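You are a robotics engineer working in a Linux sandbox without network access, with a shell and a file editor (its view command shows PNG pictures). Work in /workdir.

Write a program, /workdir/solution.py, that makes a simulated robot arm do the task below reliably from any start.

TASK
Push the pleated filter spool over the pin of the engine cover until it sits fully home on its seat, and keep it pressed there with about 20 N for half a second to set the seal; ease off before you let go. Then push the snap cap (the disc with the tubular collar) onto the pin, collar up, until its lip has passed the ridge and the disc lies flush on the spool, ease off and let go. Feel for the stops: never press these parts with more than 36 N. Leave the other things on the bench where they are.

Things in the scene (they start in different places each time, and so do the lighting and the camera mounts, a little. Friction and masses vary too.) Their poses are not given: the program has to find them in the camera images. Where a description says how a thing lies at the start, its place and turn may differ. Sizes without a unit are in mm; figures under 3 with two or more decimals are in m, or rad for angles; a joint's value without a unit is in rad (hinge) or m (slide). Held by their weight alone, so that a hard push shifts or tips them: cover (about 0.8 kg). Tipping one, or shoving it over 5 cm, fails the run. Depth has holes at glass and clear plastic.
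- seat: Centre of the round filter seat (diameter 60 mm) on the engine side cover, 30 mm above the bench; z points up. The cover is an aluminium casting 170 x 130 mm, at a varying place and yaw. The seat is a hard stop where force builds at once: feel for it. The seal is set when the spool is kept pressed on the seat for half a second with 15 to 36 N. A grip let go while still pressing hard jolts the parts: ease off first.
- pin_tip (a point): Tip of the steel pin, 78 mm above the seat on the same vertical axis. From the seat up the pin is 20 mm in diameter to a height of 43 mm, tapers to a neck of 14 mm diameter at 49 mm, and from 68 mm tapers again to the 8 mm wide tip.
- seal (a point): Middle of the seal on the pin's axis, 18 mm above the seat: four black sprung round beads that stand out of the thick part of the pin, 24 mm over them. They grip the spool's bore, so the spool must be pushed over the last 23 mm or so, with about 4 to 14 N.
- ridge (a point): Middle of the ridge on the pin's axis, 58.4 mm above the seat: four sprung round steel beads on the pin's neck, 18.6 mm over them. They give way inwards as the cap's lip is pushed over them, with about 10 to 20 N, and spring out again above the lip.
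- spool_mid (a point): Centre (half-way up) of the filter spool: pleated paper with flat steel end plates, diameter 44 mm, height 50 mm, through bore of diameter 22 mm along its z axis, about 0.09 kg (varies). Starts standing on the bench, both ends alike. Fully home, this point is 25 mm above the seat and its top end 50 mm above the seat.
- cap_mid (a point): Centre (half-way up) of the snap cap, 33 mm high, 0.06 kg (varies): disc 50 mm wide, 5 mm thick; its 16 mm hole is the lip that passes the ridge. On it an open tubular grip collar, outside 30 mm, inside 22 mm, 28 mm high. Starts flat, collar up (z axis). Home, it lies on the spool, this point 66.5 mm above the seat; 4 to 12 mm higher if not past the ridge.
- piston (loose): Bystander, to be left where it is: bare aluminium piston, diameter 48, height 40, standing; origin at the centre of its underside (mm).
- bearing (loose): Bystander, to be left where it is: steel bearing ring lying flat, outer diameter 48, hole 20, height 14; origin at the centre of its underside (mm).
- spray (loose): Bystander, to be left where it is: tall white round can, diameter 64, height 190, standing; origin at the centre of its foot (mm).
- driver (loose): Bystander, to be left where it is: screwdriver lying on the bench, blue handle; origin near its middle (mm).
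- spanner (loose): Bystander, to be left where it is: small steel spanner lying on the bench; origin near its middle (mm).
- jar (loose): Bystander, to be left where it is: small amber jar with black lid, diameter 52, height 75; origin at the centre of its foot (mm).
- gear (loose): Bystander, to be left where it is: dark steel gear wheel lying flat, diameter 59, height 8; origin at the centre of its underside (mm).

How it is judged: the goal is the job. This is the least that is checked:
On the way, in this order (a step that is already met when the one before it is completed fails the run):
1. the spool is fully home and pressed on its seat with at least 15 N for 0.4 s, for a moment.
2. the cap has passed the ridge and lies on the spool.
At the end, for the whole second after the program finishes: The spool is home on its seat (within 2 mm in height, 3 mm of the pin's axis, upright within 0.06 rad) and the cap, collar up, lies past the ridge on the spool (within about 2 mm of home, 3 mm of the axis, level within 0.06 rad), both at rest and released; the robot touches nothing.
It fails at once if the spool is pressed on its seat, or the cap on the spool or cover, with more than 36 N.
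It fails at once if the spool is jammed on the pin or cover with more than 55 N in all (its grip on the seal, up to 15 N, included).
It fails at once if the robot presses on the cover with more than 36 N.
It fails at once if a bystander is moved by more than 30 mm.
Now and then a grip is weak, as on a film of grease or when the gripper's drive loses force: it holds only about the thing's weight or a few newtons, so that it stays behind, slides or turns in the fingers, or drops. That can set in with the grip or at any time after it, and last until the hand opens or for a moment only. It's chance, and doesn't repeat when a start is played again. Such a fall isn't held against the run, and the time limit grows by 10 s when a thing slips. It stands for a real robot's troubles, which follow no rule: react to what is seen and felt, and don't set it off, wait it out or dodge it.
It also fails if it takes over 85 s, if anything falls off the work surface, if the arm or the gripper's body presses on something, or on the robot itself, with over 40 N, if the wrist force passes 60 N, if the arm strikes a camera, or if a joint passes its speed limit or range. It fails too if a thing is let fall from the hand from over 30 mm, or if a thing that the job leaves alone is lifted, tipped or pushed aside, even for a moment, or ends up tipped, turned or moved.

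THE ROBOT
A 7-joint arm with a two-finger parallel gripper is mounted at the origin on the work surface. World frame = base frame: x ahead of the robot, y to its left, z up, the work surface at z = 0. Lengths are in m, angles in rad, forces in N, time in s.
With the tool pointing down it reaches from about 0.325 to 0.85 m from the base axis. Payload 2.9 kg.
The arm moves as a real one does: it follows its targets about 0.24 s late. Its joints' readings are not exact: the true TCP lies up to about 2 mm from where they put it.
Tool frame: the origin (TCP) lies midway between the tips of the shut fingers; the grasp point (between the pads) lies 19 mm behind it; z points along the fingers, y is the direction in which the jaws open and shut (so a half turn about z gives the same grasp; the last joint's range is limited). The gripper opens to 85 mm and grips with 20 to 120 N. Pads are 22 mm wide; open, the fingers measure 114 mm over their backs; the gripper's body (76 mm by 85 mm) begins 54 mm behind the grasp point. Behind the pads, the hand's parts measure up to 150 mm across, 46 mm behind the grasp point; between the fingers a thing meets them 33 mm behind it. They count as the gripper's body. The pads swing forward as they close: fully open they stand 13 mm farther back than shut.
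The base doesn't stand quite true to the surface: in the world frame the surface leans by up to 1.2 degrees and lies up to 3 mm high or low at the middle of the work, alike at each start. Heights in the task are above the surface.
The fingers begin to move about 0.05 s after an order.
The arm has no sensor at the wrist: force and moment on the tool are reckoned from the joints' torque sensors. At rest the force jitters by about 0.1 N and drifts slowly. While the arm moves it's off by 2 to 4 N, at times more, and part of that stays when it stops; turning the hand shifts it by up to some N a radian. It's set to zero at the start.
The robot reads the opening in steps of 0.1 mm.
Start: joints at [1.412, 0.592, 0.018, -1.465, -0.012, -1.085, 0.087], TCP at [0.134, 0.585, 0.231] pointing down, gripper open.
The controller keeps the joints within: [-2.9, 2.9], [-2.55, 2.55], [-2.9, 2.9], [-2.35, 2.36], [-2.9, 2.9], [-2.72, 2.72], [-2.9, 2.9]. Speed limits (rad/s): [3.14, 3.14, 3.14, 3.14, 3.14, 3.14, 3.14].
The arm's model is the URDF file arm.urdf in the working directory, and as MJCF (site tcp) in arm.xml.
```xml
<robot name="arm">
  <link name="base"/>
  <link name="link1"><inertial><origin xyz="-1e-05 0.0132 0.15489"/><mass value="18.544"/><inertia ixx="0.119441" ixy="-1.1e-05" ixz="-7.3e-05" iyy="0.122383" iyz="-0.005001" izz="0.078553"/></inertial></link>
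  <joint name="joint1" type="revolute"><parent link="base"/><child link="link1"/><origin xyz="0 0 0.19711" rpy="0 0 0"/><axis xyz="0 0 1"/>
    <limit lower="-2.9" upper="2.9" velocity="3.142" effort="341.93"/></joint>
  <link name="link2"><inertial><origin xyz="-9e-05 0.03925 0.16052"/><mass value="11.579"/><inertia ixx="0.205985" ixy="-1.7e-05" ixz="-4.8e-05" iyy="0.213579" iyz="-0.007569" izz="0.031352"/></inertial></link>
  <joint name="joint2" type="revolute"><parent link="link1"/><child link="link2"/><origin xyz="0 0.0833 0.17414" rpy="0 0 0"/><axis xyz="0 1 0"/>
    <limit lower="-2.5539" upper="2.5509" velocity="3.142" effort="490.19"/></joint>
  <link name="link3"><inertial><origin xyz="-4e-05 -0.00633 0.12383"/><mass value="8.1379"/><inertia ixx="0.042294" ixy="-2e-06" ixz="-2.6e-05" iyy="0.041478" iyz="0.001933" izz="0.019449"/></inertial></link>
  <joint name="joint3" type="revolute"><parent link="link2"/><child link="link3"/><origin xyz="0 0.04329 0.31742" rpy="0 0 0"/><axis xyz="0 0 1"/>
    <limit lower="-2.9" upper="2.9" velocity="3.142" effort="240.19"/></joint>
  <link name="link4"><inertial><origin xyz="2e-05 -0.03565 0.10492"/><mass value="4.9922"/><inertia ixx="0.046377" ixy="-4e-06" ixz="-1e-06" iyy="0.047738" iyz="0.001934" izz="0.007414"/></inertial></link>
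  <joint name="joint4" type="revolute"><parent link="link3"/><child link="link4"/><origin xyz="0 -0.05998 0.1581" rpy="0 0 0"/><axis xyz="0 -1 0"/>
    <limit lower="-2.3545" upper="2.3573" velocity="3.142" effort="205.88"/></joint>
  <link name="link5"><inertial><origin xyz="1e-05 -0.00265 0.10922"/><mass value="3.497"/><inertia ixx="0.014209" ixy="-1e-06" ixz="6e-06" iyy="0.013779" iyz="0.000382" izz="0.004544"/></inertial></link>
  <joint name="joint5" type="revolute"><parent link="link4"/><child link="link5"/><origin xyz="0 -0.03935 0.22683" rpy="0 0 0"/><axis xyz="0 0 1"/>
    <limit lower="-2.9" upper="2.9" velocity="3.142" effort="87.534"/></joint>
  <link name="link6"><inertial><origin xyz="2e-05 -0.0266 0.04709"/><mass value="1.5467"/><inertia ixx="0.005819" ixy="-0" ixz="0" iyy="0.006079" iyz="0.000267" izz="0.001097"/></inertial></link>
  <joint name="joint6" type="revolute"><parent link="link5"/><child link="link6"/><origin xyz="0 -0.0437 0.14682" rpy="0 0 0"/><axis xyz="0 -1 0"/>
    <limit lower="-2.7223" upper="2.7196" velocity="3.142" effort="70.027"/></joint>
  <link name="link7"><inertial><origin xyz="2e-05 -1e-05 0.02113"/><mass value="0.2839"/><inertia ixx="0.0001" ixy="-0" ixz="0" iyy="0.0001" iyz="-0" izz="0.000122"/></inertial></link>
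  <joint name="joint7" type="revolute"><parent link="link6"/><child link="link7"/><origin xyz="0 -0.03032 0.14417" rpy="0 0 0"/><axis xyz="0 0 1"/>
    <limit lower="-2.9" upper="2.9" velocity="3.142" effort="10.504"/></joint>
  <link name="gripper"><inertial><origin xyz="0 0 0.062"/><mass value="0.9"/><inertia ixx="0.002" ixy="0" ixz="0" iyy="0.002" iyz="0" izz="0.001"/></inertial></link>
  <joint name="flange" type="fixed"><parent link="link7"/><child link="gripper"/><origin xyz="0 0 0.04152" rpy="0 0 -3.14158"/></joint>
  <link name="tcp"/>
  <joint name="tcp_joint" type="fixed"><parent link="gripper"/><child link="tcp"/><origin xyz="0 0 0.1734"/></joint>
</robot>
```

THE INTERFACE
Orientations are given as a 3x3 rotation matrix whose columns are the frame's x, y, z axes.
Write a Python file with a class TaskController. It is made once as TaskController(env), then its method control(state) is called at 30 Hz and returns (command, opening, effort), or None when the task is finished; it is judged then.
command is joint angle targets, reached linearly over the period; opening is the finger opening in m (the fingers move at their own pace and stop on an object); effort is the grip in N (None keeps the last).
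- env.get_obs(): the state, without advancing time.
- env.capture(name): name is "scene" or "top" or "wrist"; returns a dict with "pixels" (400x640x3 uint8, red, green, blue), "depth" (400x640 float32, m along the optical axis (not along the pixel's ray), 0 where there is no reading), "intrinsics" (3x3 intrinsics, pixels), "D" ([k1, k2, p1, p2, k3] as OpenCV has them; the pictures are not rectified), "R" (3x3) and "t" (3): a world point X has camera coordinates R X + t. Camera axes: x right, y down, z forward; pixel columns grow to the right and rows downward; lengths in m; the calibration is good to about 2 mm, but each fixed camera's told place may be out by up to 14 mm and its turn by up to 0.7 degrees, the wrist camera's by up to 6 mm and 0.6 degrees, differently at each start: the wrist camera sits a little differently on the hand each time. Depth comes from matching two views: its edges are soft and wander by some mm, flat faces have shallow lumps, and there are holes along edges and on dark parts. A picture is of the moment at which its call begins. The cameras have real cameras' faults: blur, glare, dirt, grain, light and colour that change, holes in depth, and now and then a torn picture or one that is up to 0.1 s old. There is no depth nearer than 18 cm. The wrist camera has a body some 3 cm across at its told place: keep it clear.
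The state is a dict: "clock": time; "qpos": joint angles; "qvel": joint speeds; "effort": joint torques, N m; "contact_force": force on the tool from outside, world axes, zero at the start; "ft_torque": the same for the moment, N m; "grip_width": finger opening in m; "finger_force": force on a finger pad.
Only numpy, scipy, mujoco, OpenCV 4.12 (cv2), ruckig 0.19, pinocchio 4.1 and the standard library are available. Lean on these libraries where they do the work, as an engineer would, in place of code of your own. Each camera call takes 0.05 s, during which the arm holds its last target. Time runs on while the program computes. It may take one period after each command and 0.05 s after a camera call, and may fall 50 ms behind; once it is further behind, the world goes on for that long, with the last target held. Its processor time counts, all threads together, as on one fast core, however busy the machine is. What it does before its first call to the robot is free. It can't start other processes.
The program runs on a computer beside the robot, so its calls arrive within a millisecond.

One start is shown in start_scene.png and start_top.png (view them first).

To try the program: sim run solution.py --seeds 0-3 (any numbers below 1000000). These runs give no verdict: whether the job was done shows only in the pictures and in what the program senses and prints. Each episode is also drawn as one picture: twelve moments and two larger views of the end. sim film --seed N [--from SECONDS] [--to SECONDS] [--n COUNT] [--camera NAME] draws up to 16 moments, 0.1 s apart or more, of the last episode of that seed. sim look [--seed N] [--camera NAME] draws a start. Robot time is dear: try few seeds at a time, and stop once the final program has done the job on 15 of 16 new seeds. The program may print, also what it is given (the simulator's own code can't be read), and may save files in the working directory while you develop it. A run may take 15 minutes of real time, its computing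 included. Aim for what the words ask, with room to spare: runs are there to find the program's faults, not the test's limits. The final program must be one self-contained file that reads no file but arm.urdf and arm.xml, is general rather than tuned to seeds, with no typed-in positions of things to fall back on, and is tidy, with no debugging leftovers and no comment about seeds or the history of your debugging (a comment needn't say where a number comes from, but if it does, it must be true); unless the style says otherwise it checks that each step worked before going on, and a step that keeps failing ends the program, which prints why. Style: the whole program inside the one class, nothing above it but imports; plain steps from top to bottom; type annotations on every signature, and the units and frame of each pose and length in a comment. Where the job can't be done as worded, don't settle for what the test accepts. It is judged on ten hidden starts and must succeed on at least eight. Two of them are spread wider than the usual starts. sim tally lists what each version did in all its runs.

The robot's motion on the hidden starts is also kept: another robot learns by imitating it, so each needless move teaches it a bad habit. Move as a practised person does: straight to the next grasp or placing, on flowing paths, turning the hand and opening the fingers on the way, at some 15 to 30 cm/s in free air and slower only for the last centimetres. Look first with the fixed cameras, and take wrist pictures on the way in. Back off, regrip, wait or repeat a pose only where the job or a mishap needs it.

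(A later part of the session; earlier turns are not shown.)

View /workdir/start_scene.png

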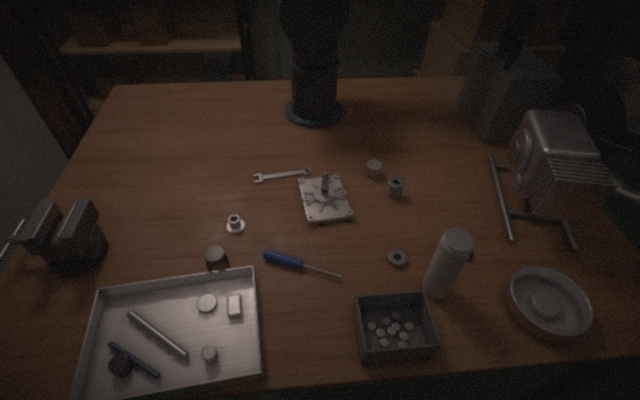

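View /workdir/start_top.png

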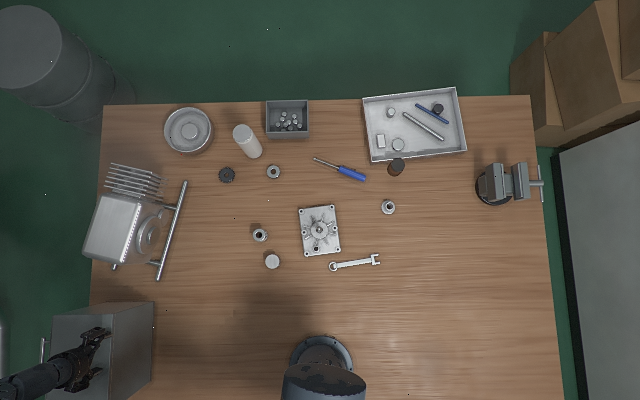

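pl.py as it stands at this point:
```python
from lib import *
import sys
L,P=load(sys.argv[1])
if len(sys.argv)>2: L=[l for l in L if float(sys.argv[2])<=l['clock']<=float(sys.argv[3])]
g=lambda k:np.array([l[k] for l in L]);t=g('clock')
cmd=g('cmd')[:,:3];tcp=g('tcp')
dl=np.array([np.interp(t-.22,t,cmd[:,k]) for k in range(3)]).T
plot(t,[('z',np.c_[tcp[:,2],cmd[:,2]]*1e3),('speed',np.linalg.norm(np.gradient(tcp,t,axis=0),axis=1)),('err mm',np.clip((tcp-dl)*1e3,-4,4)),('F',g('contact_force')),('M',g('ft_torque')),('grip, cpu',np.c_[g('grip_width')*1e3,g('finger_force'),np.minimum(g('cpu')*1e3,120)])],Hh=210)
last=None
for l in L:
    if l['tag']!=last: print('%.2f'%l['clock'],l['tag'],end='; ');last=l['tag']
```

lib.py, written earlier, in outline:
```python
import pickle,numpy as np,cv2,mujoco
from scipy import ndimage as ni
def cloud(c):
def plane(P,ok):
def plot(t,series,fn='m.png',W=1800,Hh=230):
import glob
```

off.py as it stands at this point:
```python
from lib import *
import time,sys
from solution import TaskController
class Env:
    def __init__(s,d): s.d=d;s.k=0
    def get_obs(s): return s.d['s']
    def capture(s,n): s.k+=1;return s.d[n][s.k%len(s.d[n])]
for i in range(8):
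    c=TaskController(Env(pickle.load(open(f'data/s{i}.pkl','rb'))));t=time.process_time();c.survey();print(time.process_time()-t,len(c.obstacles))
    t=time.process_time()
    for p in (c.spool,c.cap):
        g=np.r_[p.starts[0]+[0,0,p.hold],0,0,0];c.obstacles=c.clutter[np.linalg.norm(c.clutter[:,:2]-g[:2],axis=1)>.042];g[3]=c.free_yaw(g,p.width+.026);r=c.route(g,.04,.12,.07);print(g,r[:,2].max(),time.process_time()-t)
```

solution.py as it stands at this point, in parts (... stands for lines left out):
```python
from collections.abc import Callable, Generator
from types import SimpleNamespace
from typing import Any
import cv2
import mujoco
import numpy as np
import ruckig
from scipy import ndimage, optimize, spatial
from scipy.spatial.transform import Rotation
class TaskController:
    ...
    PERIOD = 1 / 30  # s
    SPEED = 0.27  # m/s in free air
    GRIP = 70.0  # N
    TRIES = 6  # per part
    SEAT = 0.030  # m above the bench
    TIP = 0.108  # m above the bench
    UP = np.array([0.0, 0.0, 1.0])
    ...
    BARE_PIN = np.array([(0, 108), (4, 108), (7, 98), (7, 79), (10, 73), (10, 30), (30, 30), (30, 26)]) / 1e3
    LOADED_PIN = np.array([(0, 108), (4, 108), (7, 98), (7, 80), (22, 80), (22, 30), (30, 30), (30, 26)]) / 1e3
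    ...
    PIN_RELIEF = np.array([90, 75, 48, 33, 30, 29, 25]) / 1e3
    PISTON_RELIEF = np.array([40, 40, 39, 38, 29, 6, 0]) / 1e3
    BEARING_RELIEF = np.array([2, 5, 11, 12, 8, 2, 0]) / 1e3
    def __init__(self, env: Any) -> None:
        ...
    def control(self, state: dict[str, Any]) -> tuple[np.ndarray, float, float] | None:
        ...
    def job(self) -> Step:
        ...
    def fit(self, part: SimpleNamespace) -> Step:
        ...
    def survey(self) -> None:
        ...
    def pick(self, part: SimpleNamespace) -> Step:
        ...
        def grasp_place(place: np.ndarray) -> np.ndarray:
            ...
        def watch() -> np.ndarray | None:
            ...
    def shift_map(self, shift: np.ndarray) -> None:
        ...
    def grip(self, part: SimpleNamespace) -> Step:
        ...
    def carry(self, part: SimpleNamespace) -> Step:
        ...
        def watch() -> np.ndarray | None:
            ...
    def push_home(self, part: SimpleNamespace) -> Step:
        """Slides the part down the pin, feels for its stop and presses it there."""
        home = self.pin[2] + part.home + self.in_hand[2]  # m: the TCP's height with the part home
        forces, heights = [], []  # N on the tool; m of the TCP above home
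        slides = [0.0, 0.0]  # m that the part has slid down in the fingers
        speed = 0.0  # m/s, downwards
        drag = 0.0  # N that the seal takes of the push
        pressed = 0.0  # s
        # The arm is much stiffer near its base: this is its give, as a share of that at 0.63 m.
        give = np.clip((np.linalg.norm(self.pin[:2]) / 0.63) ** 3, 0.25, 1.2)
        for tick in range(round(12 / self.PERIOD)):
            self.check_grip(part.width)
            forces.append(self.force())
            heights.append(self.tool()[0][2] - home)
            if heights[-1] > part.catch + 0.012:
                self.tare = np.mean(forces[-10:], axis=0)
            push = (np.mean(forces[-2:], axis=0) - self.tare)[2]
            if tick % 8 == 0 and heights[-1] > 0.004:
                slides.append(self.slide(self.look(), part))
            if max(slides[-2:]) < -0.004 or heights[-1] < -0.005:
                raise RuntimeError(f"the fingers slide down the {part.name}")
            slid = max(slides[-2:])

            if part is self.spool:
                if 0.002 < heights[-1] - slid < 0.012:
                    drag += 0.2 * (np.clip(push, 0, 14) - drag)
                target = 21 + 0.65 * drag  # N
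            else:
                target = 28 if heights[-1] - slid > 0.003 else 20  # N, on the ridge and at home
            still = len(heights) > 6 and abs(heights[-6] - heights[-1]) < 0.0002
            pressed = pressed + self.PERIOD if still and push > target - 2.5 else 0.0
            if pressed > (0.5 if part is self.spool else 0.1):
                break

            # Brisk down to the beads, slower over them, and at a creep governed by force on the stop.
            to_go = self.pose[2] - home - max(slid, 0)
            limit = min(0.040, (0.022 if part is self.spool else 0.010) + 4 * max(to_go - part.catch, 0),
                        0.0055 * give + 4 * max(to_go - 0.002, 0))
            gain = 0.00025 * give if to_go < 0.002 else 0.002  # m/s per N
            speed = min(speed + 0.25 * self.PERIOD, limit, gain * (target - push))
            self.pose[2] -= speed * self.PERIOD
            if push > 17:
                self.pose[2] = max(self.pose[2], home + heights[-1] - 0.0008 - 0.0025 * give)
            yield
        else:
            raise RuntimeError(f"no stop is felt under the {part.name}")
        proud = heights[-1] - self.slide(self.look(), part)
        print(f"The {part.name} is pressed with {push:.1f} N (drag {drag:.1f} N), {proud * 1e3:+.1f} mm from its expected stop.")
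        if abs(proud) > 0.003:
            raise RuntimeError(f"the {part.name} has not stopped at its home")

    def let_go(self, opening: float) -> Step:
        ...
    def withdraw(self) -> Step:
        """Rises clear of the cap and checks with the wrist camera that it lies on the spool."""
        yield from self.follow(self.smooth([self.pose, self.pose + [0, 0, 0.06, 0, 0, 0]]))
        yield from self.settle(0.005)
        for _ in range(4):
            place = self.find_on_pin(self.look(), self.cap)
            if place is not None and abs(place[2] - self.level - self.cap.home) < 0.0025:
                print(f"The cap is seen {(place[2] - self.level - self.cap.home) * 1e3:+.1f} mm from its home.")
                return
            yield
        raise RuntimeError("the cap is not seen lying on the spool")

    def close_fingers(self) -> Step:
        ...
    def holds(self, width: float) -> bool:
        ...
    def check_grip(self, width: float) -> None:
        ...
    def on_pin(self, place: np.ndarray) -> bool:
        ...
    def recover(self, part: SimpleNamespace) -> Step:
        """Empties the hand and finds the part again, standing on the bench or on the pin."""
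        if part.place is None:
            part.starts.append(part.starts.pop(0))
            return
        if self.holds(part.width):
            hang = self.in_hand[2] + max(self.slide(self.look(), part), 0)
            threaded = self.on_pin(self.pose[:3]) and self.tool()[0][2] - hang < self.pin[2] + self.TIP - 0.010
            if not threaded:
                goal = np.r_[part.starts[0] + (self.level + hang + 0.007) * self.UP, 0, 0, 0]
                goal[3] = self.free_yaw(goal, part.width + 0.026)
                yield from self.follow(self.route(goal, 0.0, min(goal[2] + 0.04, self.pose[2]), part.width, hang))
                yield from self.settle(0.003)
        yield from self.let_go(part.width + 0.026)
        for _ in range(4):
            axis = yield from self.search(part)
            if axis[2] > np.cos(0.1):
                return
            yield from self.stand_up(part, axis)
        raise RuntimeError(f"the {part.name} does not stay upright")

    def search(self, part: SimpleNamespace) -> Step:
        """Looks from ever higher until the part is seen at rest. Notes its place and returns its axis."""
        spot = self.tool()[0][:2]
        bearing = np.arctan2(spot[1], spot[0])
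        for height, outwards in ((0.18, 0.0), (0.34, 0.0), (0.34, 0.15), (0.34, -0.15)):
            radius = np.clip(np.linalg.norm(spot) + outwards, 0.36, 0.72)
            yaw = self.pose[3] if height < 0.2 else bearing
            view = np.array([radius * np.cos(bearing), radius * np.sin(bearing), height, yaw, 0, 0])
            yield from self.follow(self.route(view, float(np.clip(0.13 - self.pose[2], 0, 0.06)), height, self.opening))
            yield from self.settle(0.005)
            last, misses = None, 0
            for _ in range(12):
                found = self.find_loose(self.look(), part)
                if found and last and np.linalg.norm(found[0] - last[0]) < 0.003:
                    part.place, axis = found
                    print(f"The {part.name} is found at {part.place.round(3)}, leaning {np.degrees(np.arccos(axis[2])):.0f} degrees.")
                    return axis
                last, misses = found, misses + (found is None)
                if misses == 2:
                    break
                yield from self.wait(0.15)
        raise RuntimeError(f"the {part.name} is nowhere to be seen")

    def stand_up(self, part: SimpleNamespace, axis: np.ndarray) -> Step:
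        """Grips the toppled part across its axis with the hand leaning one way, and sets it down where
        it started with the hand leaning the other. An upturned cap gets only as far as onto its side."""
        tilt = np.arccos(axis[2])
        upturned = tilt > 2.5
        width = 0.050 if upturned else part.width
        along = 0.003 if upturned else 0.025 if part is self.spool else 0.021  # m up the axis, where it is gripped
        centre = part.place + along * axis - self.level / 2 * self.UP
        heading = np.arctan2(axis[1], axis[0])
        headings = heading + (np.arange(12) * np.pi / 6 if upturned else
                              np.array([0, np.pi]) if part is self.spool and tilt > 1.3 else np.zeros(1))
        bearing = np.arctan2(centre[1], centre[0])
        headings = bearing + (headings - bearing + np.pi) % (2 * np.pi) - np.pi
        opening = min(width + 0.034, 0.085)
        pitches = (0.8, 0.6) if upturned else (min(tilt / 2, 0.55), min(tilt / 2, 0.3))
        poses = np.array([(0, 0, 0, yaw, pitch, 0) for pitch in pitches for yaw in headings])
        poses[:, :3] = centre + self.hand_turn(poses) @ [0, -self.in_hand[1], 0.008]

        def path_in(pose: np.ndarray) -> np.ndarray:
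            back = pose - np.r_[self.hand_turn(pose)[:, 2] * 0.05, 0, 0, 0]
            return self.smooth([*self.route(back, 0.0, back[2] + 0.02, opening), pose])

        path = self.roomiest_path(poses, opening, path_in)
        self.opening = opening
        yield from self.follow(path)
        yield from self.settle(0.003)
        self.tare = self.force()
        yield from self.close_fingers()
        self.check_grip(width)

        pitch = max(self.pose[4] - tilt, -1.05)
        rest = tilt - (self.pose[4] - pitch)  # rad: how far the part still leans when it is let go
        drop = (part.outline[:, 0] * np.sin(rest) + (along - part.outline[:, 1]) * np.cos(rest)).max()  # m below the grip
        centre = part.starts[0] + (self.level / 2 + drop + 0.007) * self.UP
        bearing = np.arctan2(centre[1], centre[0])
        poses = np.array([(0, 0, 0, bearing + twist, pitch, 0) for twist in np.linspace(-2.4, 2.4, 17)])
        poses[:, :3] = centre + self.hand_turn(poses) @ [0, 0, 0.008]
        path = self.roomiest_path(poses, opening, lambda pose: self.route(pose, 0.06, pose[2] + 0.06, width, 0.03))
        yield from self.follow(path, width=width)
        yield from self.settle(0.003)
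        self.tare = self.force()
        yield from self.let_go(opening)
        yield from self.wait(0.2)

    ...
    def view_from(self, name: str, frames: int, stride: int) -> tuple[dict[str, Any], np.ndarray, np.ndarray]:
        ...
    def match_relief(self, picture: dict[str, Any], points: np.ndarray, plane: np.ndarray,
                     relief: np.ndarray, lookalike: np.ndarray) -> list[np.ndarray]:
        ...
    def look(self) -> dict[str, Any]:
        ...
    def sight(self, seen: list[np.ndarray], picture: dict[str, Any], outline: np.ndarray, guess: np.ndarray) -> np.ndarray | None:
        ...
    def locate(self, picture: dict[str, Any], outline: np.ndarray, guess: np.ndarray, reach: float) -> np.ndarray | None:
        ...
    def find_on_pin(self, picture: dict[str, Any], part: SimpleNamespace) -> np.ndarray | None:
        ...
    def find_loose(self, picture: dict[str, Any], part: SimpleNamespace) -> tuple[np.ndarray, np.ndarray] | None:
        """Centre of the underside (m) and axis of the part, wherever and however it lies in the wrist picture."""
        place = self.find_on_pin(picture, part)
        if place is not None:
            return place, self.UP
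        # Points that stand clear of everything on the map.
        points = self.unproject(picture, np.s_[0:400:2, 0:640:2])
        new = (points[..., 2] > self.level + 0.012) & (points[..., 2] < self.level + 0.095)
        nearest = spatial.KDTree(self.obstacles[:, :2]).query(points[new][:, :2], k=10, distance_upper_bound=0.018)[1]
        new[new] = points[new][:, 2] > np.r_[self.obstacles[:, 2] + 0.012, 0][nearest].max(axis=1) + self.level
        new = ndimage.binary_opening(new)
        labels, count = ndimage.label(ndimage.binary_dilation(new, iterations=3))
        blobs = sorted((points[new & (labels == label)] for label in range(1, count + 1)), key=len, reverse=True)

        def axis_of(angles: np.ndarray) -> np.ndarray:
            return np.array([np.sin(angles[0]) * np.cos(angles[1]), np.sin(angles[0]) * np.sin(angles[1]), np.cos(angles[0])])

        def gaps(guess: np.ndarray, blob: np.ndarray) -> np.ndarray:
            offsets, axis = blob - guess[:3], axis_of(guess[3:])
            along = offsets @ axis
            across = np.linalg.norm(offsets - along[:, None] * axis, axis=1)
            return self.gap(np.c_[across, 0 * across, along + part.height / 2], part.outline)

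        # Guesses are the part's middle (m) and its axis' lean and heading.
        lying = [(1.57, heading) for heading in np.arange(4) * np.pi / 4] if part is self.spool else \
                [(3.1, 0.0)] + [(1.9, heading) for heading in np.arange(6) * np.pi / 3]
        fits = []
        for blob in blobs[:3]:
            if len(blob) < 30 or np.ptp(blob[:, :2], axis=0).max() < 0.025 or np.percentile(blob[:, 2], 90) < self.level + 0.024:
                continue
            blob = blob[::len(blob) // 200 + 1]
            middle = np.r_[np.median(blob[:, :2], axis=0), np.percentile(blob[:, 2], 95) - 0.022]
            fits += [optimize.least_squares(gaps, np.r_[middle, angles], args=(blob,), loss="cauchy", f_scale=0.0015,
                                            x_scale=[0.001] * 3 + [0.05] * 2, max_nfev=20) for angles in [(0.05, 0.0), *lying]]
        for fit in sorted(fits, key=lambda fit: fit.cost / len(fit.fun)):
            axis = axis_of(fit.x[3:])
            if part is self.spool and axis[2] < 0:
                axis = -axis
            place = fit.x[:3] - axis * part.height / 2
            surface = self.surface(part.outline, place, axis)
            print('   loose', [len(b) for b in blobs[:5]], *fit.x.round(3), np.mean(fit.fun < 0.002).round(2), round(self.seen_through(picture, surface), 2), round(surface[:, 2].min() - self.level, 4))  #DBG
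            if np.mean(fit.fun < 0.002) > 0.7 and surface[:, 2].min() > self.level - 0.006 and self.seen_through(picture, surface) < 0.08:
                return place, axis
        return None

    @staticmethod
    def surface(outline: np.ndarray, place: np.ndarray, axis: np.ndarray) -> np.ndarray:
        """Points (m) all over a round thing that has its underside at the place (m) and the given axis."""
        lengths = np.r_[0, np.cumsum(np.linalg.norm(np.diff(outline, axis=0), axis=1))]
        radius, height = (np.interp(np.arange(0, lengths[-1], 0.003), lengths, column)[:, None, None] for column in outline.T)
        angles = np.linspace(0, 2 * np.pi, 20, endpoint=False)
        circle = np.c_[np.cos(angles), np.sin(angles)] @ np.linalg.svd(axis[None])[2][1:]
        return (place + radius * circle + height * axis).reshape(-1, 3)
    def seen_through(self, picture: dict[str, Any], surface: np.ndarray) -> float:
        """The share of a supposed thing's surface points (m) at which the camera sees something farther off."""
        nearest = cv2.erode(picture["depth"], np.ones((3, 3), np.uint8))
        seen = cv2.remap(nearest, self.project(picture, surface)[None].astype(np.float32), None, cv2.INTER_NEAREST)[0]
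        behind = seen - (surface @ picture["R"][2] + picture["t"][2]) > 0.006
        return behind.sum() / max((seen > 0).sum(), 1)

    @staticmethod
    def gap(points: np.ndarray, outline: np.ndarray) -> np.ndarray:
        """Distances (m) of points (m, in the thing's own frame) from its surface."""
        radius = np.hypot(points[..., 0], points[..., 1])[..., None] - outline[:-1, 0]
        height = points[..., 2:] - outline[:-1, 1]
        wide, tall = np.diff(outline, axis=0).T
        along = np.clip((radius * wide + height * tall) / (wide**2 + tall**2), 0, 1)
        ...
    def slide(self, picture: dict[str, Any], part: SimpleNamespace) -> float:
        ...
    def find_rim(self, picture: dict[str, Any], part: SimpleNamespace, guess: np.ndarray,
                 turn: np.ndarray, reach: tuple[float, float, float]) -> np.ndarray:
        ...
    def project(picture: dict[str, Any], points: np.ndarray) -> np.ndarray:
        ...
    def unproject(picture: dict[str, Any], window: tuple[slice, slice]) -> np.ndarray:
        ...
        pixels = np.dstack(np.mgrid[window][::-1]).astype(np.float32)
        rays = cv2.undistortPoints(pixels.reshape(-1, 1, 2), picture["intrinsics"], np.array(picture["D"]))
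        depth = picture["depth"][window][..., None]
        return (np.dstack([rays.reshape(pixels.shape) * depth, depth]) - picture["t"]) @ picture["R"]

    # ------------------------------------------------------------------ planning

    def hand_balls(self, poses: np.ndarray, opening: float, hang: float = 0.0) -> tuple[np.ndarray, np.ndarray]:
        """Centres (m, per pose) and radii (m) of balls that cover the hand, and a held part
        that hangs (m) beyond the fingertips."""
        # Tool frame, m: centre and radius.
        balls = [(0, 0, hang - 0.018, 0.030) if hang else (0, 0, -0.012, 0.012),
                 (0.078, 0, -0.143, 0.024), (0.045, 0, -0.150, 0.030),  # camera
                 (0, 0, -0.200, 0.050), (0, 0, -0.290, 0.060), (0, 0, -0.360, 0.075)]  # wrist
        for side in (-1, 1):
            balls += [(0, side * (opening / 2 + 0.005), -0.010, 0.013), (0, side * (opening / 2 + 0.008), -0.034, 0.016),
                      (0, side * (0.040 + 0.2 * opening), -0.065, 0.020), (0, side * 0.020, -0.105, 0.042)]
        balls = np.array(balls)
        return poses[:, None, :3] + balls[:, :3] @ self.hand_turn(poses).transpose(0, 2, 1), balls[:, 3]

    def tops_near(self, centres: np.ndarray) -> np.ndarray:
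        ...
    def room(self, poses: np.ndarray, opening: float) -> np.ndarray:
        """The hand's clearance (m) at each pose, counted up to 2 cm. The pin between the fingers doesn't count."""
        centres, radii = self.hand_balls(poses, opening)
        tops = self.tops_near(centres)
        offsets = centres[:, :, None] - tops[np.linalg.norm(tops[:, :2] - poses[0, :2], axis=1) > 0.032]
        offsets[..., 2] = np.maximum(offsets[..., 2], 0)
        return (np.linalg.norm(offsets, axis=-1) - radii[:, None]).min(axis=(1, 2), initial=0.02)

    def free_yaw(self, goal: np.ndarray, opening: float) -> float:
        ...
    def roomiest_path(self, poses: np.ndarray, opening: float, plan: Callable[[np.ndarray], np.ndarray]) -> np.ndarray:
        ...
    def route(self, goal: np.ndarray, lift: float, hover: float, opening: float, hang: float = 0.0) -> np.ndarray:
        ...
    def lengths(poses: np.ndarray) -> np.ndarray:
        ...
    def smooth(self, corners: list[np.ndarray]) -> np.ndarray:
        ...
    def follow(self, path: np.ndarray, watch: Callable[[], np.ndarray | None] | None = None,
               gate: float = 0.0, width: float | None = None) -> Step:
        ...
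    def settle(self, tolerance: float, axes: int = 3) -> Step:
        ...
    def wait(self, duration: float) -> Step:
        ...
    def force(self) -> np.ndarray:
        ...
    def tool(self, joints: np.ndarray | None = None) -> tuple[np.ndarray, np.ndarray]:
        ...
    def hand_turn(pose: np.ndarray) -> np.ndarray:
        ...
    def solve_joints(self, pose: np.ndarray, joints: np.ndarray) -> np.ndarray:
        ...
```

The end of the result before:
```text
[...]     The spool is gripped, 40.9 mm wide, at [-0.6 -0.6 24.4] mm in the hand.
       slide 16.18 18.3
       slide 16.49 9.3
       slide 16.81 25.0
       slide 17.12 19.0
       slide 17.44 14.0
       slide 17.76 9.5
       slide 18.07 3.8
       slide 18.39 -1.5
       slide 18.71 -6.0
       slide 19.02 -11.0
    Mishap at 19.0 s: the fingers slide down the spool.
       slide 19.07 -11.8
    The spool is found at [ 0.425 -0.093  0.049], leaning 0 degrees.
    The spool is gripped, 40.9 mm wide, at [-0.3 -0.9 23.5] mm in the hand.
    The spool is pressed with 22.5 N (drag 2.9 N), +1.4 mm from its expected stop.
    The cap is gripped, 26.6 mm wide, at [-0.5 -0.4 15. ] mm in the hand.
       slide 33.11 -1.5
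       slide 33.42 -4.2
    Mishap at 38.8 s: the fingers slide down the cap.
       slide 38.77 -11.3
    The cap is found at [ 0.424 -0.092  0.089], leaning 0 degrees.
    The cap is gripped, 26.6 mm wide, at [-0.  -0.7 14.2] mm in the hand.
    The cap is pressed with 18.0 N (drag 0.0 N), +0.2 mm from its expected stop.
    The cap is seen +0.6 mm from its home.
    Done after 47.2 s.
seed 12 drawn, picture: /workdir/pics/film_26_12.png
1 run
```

```bash
cd /workdir; sim film --seed 14 --from 8.2 --to 16.2 --n 16 --camera wrist; sim film --seed 14 --from 8.2 --to 16.2 --n 16 --camera scene; python pl.py 21603 5 17
```

```text
picture: /workdir/pics/part_0_14.png
picture: /workdir/pics/part_1_14.png
5.01 fit/carry/follow; 5.31 fit/recover/let_go; 5.61 fit/recover/search/follow; 6.44 fit/recover/search/settle; 6.51 fit/recover/search/wait; 6.88 fit/recover/stand_up/follow; 8.69 fit/recover/stand_up/settle; 9.16 fit/recover/stand_up/close_fingers; 9.46 fit/recover/stand_up/close_fingers/wait; 9.53 fit/recover/follow; 11.62 fit/recover/settle; 11.89 fit/recover/let_go; 12.06 fit/recover/search/follow; 13.22 fit/recover/search/settle; 13.29 fit/recover/search/wait; 13.66 fit/recover/stand_up/follow; 15.01 fit/recover/stand_up/settle;
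```

View /workdir/pics/part_0_14.png

View /workdir/m.png

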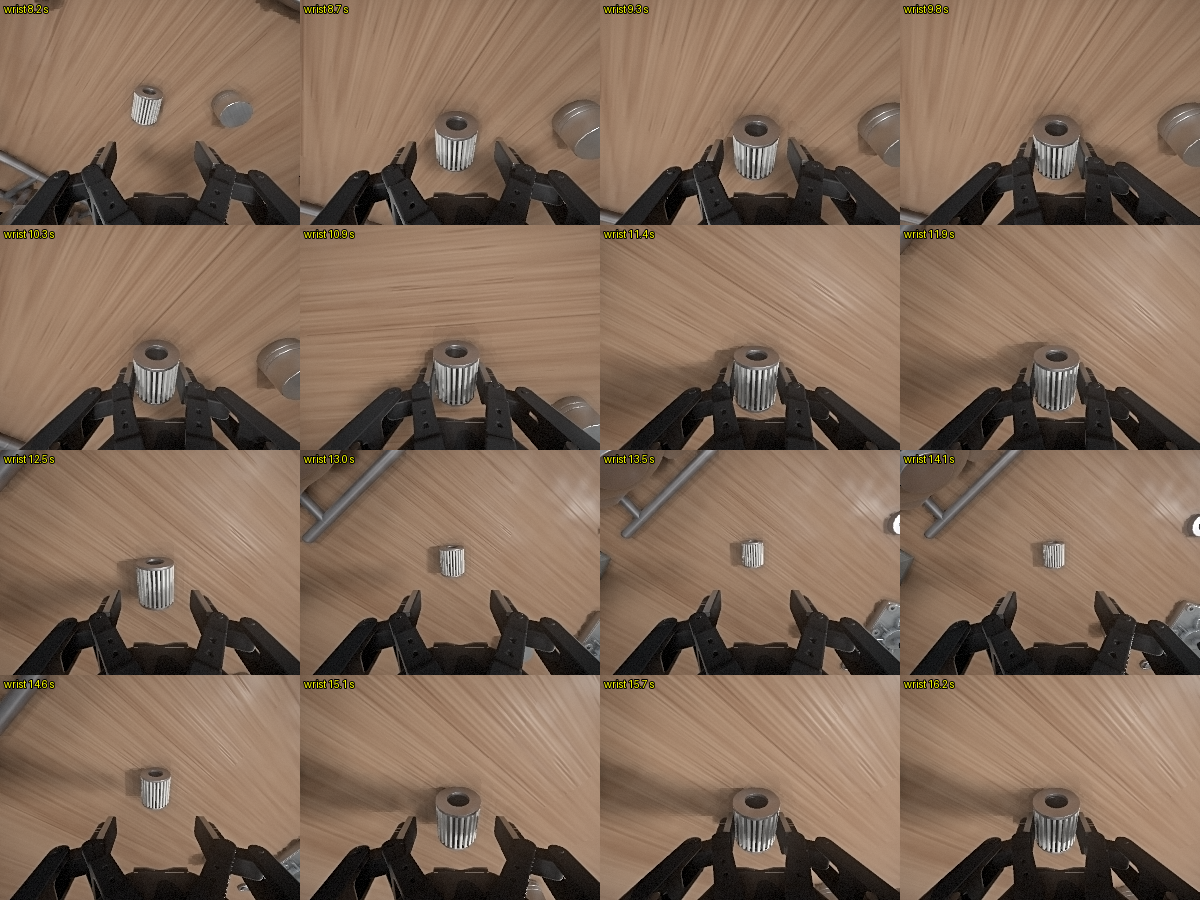

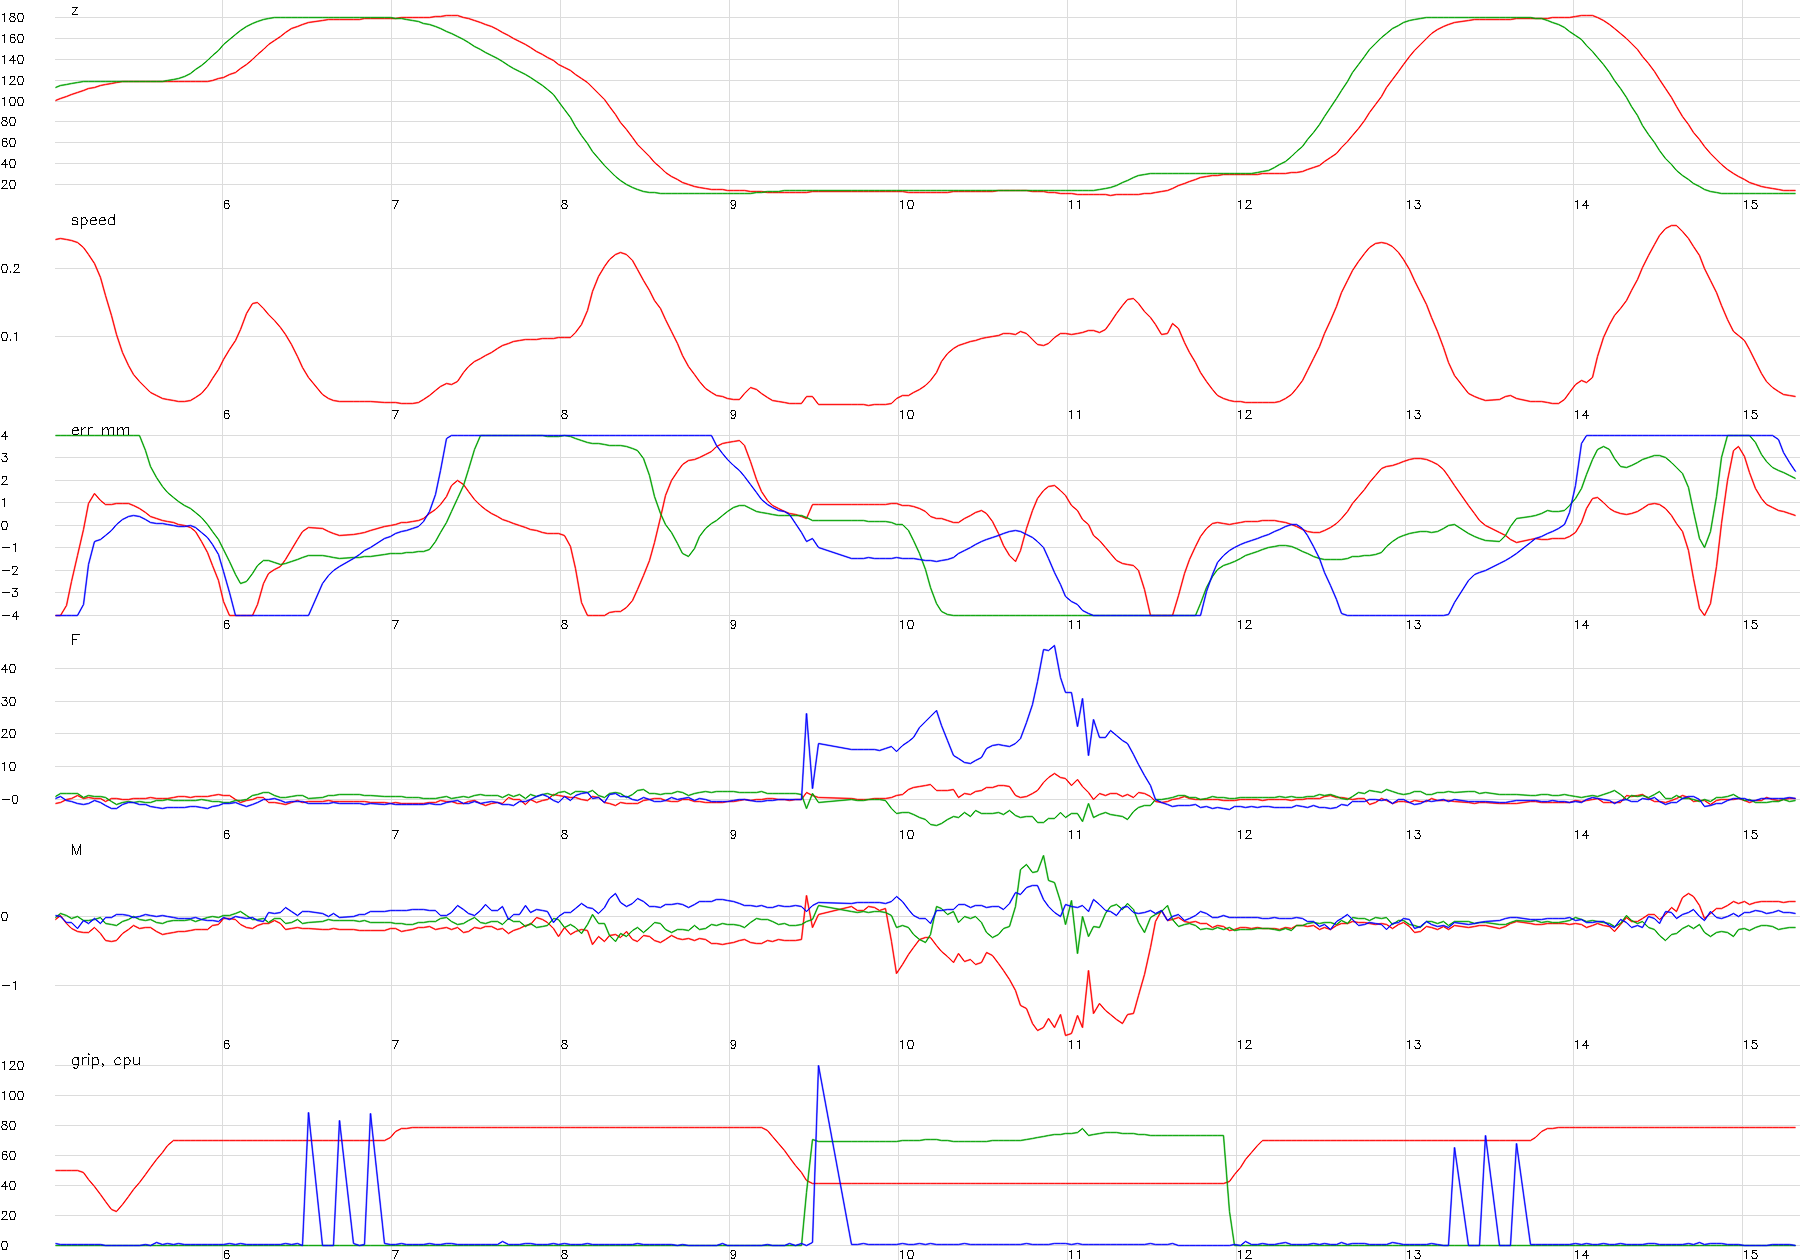

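```bash
cd /workdir; cat > e3.py <<'E'
exec(open('ed.py').read())
R('''            if tick % 8 == 0 and heights[-1] > 0.004:''','''            if tick % 8 == 0 and push < 12:''')
between('''        if self.holds(part.width):
            hang''','''        for _ in range(4):
            axis''','''        if self.holds(part.width) and abs(self.pose[4]) < 0.01:
            hang = self.in_hand[2] + max(self.slide(self.look(), part), 0)
            threaded = self.on_pin(self.pose[:3]) and self.tool()[0][2] - hang < self.pin[2] + self.TIP - 0.010
            if not threaded and self.pose[2] - hang > self.level + 0.012:
                yield from self.set_down(part, hang)
        yield from self.let_go(max(part.width, self.state["grip_width"]) + 0.026)
''')
R('''    def search(self''','''    def set_down(self, part: SimpleNamespace, hang: float) -> Step:
        """Lowers the upright part, which hangs (m) below the fingertips, to just over a free spot."""
        goal = np.r_[self.free_spots()[0] + (self.level + hang + 0.007) * self.UP, 0, 0, 0]
        goal[3] = self.free_yaw(goal, part.width + 0.026)
        aside = np.linalg.norm(goal[:2] - self.pose[:2])
        yield from self.follow(self.route(goal, 0.0, goal[2] + min(aside, 0.04), part.width, hang))
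        yield from self.settle(0.003)

    def search(self''')
R('''    def hand_balls(''','''    def free_spots(self) -> np.ndarray:
        """Places (m) on the bench, in easy reach and well clear of everything on it, the nearest to the hand first."""
        spots = np.mgrid[0.3:0.7:0.02, -0.36:0.37:0.02].reshape(2, -1).T
        spots = np.vstack([self.pose[:2], spots[abs(np.linalg.norm(spots, axis=1) - 0.53) < 0.12]])
        clear = spatial.KDTree(self.obstacles[:, :2]).query(spots)[0]
        spots = spots[clear >= min(0.075, clear.max())]
        return np.c_[spots, np.zeros(len(spots))][np.argsort(np.linalg.norm(spots - self.pose[:2], axis=1))]

    def hand_balls(''')
R('''and sets it down where
        it started with the hand leaning the other.''','''and sets it down on a
        free spot with the hand leaning the other.''')
between('''        centre = part.starts[0] + (self.level / 2''','''        yield from self.follow(path, width=width)''','''        poses = np.array([(x, y, self.level / 2 + drop + 0.007, np.arctan2(y, x) + twist, pitch, 0)
                          for x, y, _ in self.free_spots()[[0, 10, 30, 60]] for twist in np.linspace(-2.4, 2.4, 9)])
        poses[:, :3] += self.hand_turn(poses) @ [0, 0, 0.008]
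        path = self.roomiest_path(poses, opening, lambda pose: self.route(pose, 0.06, pose[2] + 0.06, width, 0.03))
''')
R("self.free_spots()[[0, 10, 30, 60]]","self.free_spots()[:80:20]")
R('''        offsets = centres[:, :, None] - tops[np.linalg.norm(tops[:, :2] - poses[0, :2], axis=1) > 0.032]''','''        offsets = centres[:, :, None] - tops[np.linalg.norm(tops[:, :2] - self.pin[:2], axis=1) > 0.032 * self.on_pin(poses[0])]''')
between('''        # Guesses are the part's middle''','''    @staticmethod
    def surface''','''        # Guesses are the part's middle (m) and its axis' lean and heading (rad): on its side, or upturned.
        leans = [(1.57, heading) for heading in np.arange(4) * np.pi / 4] if part is self.spool else \\
                [(1.9, heading) for heading in np.arange(6) * np.pi / 3] + [(3.0, 0.0)]
        for blob in blobs[:4]:
            middle, top = np.median(blob[:, :2], axis=0), np.percentile(blob[:, 2], 95)
            place = self.locate(picture, part.outline, np.r_[middle, top - part.height - self.level], 0.016)
            if place is not None and place[2] > self.level - 0.004:
                return place, self.UP
            blob = blob[::len(blob) // 200 + 1]
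            fits = [optimize.least_squares(gaps, np.r_[middle, top - 0.022, angles], args=(blob,), loss="cauchy", f_scale=0.0015,
                                           x_scale=[0.001] * 3 + [0.05] * 2, max_nfev=20) for angles in leans]
            for fit in sorted(fits, key=lambda fit: fit.cost):
                axis = axis_of(fit.x[3:])
                if part is self.spool and axis[2] < 0:
                    axis = -axis
                place = fit.x[:3] - axis * part.height / 2
                surface = self.surface(part.outline, place, axis)
                print('   loose', len(blob), *fit.x.round(3), np.mean(fit.fun < 0.002).round(2), round(self.seen_through(picture, surface), 2), round(surface[:, 2].min() - self.level, 4))  #DBG
                if np.mean(fit.fun < 0.002) > 0.7 and surface[:, 2].min() > self.level - 0.006 \\
                        and self.seen_through(picture, surface) < 0.08:
                    return place, axis
        return None

''')
R('''        blobs = sorted((points[new & (labels == label)] for label in range(1, count + 1)), key=len, reverse=True)
''','''        blobs = [points[new & (labels == label)] for label in range(1, count + 1)]
        blobs = [blob for blob in blobs if len(blob) > 30 and np.ptp(blob[:, :2], axis=0).max() > 0.025
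                 and np.percentile(blob[:, 2], 90) > self.level + 0.024]
        blobs.sort(key=lambda blob: np.linalg.norm(blob.mean(axis=0) - picture["tool"][0]))
''')
save()
E
python e3.py
cat > off3.py <<'E'
from lib import *
import time,sys,io,contextlib,collections
from solution import TaskController
class Env:
    def __init__(s,d): s.d=d;s.k=0;s.s=dict(d['s'])
    def get_obs(s): return s.s
    def capture(s,n): s.k+=1;return s.d[n][s.k%len(s.d[n])]
rng=np.random.default_rng(0);res=collections.Counter()
for i in range(8):
    e=Env(pickle.load(open(f'data/s{i}.pkl','rb')));c=TaskController(e)
    with contextlib.redirect_stdout(io.StringIO()): c.survey()
    q0=c.joints.copy();p0=c.pose.copy()
    for k in range(9):
        part,tilt=[(c.spool,1.57),(c.cap,1.92),(c.cap,3.1)][k%3]
        c.obstacles=c.clutter[np.linalg.norm(c.clutter[:,:2]-part.starts[0][:2],axis=1)>.042]
        while 1:
            xy=part.starts[0][:2]+(c.pin-part.starts[0])[:2]*rng.uniform(0,1)+rng.normal(0,.04,2)
            if np.linalg.norm(c.obstacles[:,:2]-xy,axis=1).min()>.03: break
        h=rng.uniform(-np.pi,np.pi);ax=np.array([np.sin(tilt)*np.cos(h),np.sin(tilt)*np.sin(h),np.cos(tilt)])
        part.place=np.r_[xy,.022 if tilt<3 else .0165]-ax*part.height/2
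        c.pose=np.r_[xy,.18,np.arctan2(xy[1],xy[0]),0,0];c.joints=q0.copy()
        for u in np.linspace(0,1,60): c.joints=c.solve_joints(p0+(c.pose-p0)*u,c.joints)
        c.steps=c.stand_up(part,ax);c.check_grip=lambda w:None;t0=e.s['clock'];cpu=0;vm=0;buf=io.StringIO();closed=False
        with contextlib.redirect_stdout(buf):
            while 1:
                e.s=dict(e.s,qpos=c.joints.copy(),clock=e.s['clock']+1/30,finger_force=70*(c.opening==0),grip_width=c.opening);t=time.process_time();closed|=c.opening==0
                r=c.control(e.s);cpu=max(cpu,time.process_time()-t)
                if r is None: break
                vm=max(vm,abs(r[0]-e.s['qpos']).max()*30)
        out='fail_'+('put' if closed else 'pick') if 'Stop' in buf.getvalue() else 'ok';res[k%3,out]+=1
        print(i,k%3,xy.round(2),'twist %.1f'%((h-np.arctan2(xy[1],xy[0])+np.pi)%(2*np.pi)-np.pi),'clear %.0f'%(1e3*np.linalg.norm(c.obstacles[:,:2]-xy,axis=1).min()),out,'t %.1f cpu %.2f vmax %.1f'%(e.s['clock']-t0,cpu,vm)) if out!='ok' or vm>2.2 or cpu>.3 else 0
        c.opening=.07
print(res)
E
python off3.py
```

```text
0 0 [ 0.58 -0.09] twist 0.8 clear 58 fail_put t 1.7 cpu 0.50 vmax 1.0
0 1 [0.5 0.2] twist 1.9 clear 122 fail_put t 2.3 cpu 0.40 vmax 1.3
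0 2 [0.53 0.16] twist 3.0 clear 93 fail_put t 1.5 cpu 0.44 vmax 1.7
0 0 [ 0.56 -0.08] twist 0.9 clear 36 fail_put t 1.7 cpu 0.47 vmax 1.0
0 1 [0.5  0.12] twist 0.9 clear 42 fail_put t 1.7 cpu 0.38 vmax 1.0
0 2 [0.57 0.22] twist -1.6 clear 163 fail_put t 1.7 cpu 0.39 vmax 1.8
0 0 [0.55 0.07] twist -2.7 clear 32 fail_put t 1.5 cpu 0.35 vmax 0.7
0 1 [0.56 0.23] twist -2.1 clear 176 fail_put t 2.4 cpu 0.43 vmax 1.3
0 2 [0.53 0.18] twist -2.9 clear 119 fail_put t 1.6 cpu 0.33 vmax 1.6
1 0 [ 0.56 -0.03] twist -1.8 clear 87 fail_put t 1.9 cpu 0.48 vmax 1.1
1 1 [0.45 0.14] twist 2.4 clear 35 fail_pick t 0.0 cpu 0.02 vmax 0.0
1 2 [0.44 0.2 ] twist 2.2 clear 56 fail_put t 1.6 cpu 0.38 vmax 1.4
1 0 [ 0.49 -0.09] twist 2.9 clear 169 fail_put t 1.5 cpu 0.40 vmax 0.8
1 1 [0.42 0.24] twist 1.1 clear 77 fail_put t 1.8 cpu 0.35 vmax 1.0
1 2 [0.42 0.2 ] twist -2.2 clear 61 fail_put t 1.5 cpu 0.36 vmax 1.5
1 0 [ 0.54 -0.16] twist 0.6 clear 137 fail_put t 1.6 cpu 0.43 vmax 0.8
1 1 [0.41 0.28] twist 0.4 clear 89 fail_put t 1.5 cpu 0.29 vmax 0.7
1 2 [0.44 0.19] twist -2.7 clear 53 fail_put t 1.5 cpu 0.38 vmax 1.5
2 0 [0.45 0.2 ] twist 1.3 clear 54 fail_put t 2.0 cpu 0.36 vmax 0.9
2 1 [ 0.6  -0.07] twist 0.6 clear 49 fail_put t 1.6 cpu 0.50 vmax 0.9
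2 2 [ 0.65 -0.16] twist -2.3 clear 70 ok t 4.8 cpu 0.04 vmax 2.5
2 0 [0.51 0.23] twist -2.3 clear 124 fail_put t 1.7 cpu 0.28 vmax 1.0
2 1 [ 0.63 -0.16] twist -2.5 clear 92 ok t 5.0 cpu 0.03 vmax 2.4
2 2 [ 0.52 -0.07] twist 1.2 clear 53 fail_put t 1.8 cpu 0.47 vmax 1.0
2 0 [0.59 0.25] twist -0.4 clear 149 fail_put t 1.5 cpu 0.33 vmax 1.0
2 1 [ 0.68 -0.07] twist -3.1 clear 39 fail_pick t 0.0 cpu 0.03 vmax 0.0
2 2 [ 0.57 -0.18] twist 0.2 clear 127 fail_put t 1.5 cpu 0.47 vmax 1.9
3 0 [ 0.49 -0.16] twist -0.3 clear 136 fail_put t 1.5 cpu 0.43 vmax 0.8
3 1 [0.43 0.29] twist -2.9 clear 150 fail_put t 2.9 cpu 0.46 vmax 1.8
3 2 [0.47 0.23] twist 1.7 clear 114 fail_put t 1.5 cpu 0.31 vmax 1.6
3 0 [ 0.45 -0.16] twist 0.4 clear 132 fail_put t 1.5 cpu 0.43 vmax 0.7
3 1 [0.49 0.15] twist -2.7 clear 56 fail_put t 2.8 cpu 0.48 vmax 1.3
3 2 [0.54 0.17] twist -0.1 clear 60 fail_put t 1.6 cpu 0.36 vmax 1.4
3 0 [ 0.38 -0.  ] twist 1.6 clear 88 fail_put t 2.1 cpu 0.54 vmax 1.0
3 1 [0.44 0.2 ] twist 1.0 clear 67 fail_put t 1.8 cpu 0.34 vmax 1.0
3 2 [0.42 0.29] twist -0.2 clear 144 fail_put t 1.5 cpu 0.36 vmax 1.6
4 0 [ 0.56 -0.18] twist 1.5 clear 62 ok t 4.2 cpu 0.04 vmax 2.3
4 1 [0.57 0.21] twist -1.2 clear 152 fail_put t 1.9 cpu 0.42 vmax 1.1
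4 2 [0.56 0.23] twist -0.3 clear 153 fail_put t 1.5 cpu 0.38 vmax 2.0
4 0 [ 0.55 -0.24] twist 2.2 clear 98 fail_put t 1.7 cpu 0.38 vmax 1.0
4 1 [0.48 0.14] twist 2.9 clear 65 fail_pick t 0.0 cpu 0.03 vmax 0.0
4 2 [0.53 0.08] twist 0.6 clear 31 ok t 4.6 cpu 0.24 vmax 2.4
4 0 [ 0.49 -0.28] twist -0.2 clear 142 fail_put t 1.4 cpu 0.43 vmax 0.9
4 1 [0.53 0.11] twist 1.2 clear 60 fail_put t 1.9 cpu 0.38 vmax 1.1
4 2 [0.48 0.08] twist 1.9 clear 32 fail_put t 1.7 cpu 0.45 vmax 1.0
5 0 [ 0.62 -0.01] twist -2.7 clear 63 fail_put t 1.5 cpu 0.53 vmax 0.8
5 1 [0.56 0.38] twist 2.4 clear 103 ok t 5.0 cpu 0.08 vmax 2.7
5 2 [0.57 0.31] twist -2.2 clear 93 fail_put t 1.6 cpu 0.38 vmax 2.5
5 0 [0.6  0.01] twist -2.6 clear 43 fail_put t 1.5 cpu 0.47 vmax 0.8
5 1 [0.58 0.25] twist 3.0 clear 59 fail_pick t 0.0 cpu 0.03 vmax 0.0
5 2 [0.5  0.28] twist 1.7 clear 117 fail_put t 1.5 cpu 0.35 vmax 1.8
5 0 [0.55 0.03] twist 1.6 clear 48 fail_put t 2.1 cpu 0.50 vmax 1.2
5 1 [0.5  0.32] twist -1.0 clear 154 fail_put t 1.8 cpu 0.34 vmax 1.0
5 2 [0.56 0.23] twist -2.9 clear 52 fail_put t 1.7 cpu 0.31 vmax 1.1
6 0 [0.69 0.18] twist -1.7 clear 51 fail_put t 2.4 cpu 0.51 vmax 1.4
6 1 [ 0.49 -0.01] twist 1.8 clear 40 fail_put t 2.2 cpu 0.51 vmax 1.3
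6 2 [ 0.41 -0.1 ] twist -1.8 clear 162 fail_put t 1.6 cpu 0.46 vmax 1.3
6 0 [0.65 0.18] twist 1.4 clear 51 fail_put t 2.2 cpu 0.48 vmax 1.3
6 1 [ 0.52 -0.14] twist 0.8 clear 152 fail_put t 1.7 cpu 0.48 vmax 0.9
6 2 [ 0.55 -0.05] twist -1.2 clear 73 fail_put t 1.7 cpu 0.51 vmax 1.1
6 1 [ 0.47 -0.11] twist 2.4 clear 148 fail_pick t 0.0 cpu 0.02 vmax 0.0
6 2 [ 0.52 -0.05] twist -2.0 clear 74 fail_put t 1.6 cpu 0.48 vmax 1.4
7 0 [ 0.46 -0.24] twist 1.2 clear 184 fail_put t 1.9 cpu 0.43 vmax 1.1
7 1 [0.54 0.32] twist 1.5 clear 131 ok t 4.4 cpu 0.05 vmax 2.2
7 2 [0.42 0.27] twist -2.5 clear 99 fail_put t 1.5 cpu 0.32 vmax 1.5
7 0 [ 0.46 -0.32] twist -0.0 clear 190 fail_put t 1.4 cpu 0.40 vmax 0.9
7 1 [0.51 0.29] twist 0.4 clear 91 fail_put t 1.5 cpu 0.30 vmax 0.8
7 2 [0.52 0.36] twist 0.1 clear 125 fail_put t 1.6 cpu 0.37 vmax 2.2
7 0 [ 0.45 -0.2 ] twist -0.0 clear 181 fail_put t 1.4 cpu 0.43 vmax 0.9
7 1 [0.57 0.26] twist -2.0 clear 81 fail_put t 2.4 cpu 0.46 vmax 1.3
7 2 [0.53 0.27] twist -0.0 clear 85 fail_put t 1.5 cpu 0.36 vmax 2.1
Counter({(0, 'fail_put'): 22, (2, 'fail_put'): 22, (1, 'fail_put'): 16, (1, 'fail_pick'): 5, (1, 'ok'): 3, (2, 'ok'): 2, (0, 'ok'): 2})
```

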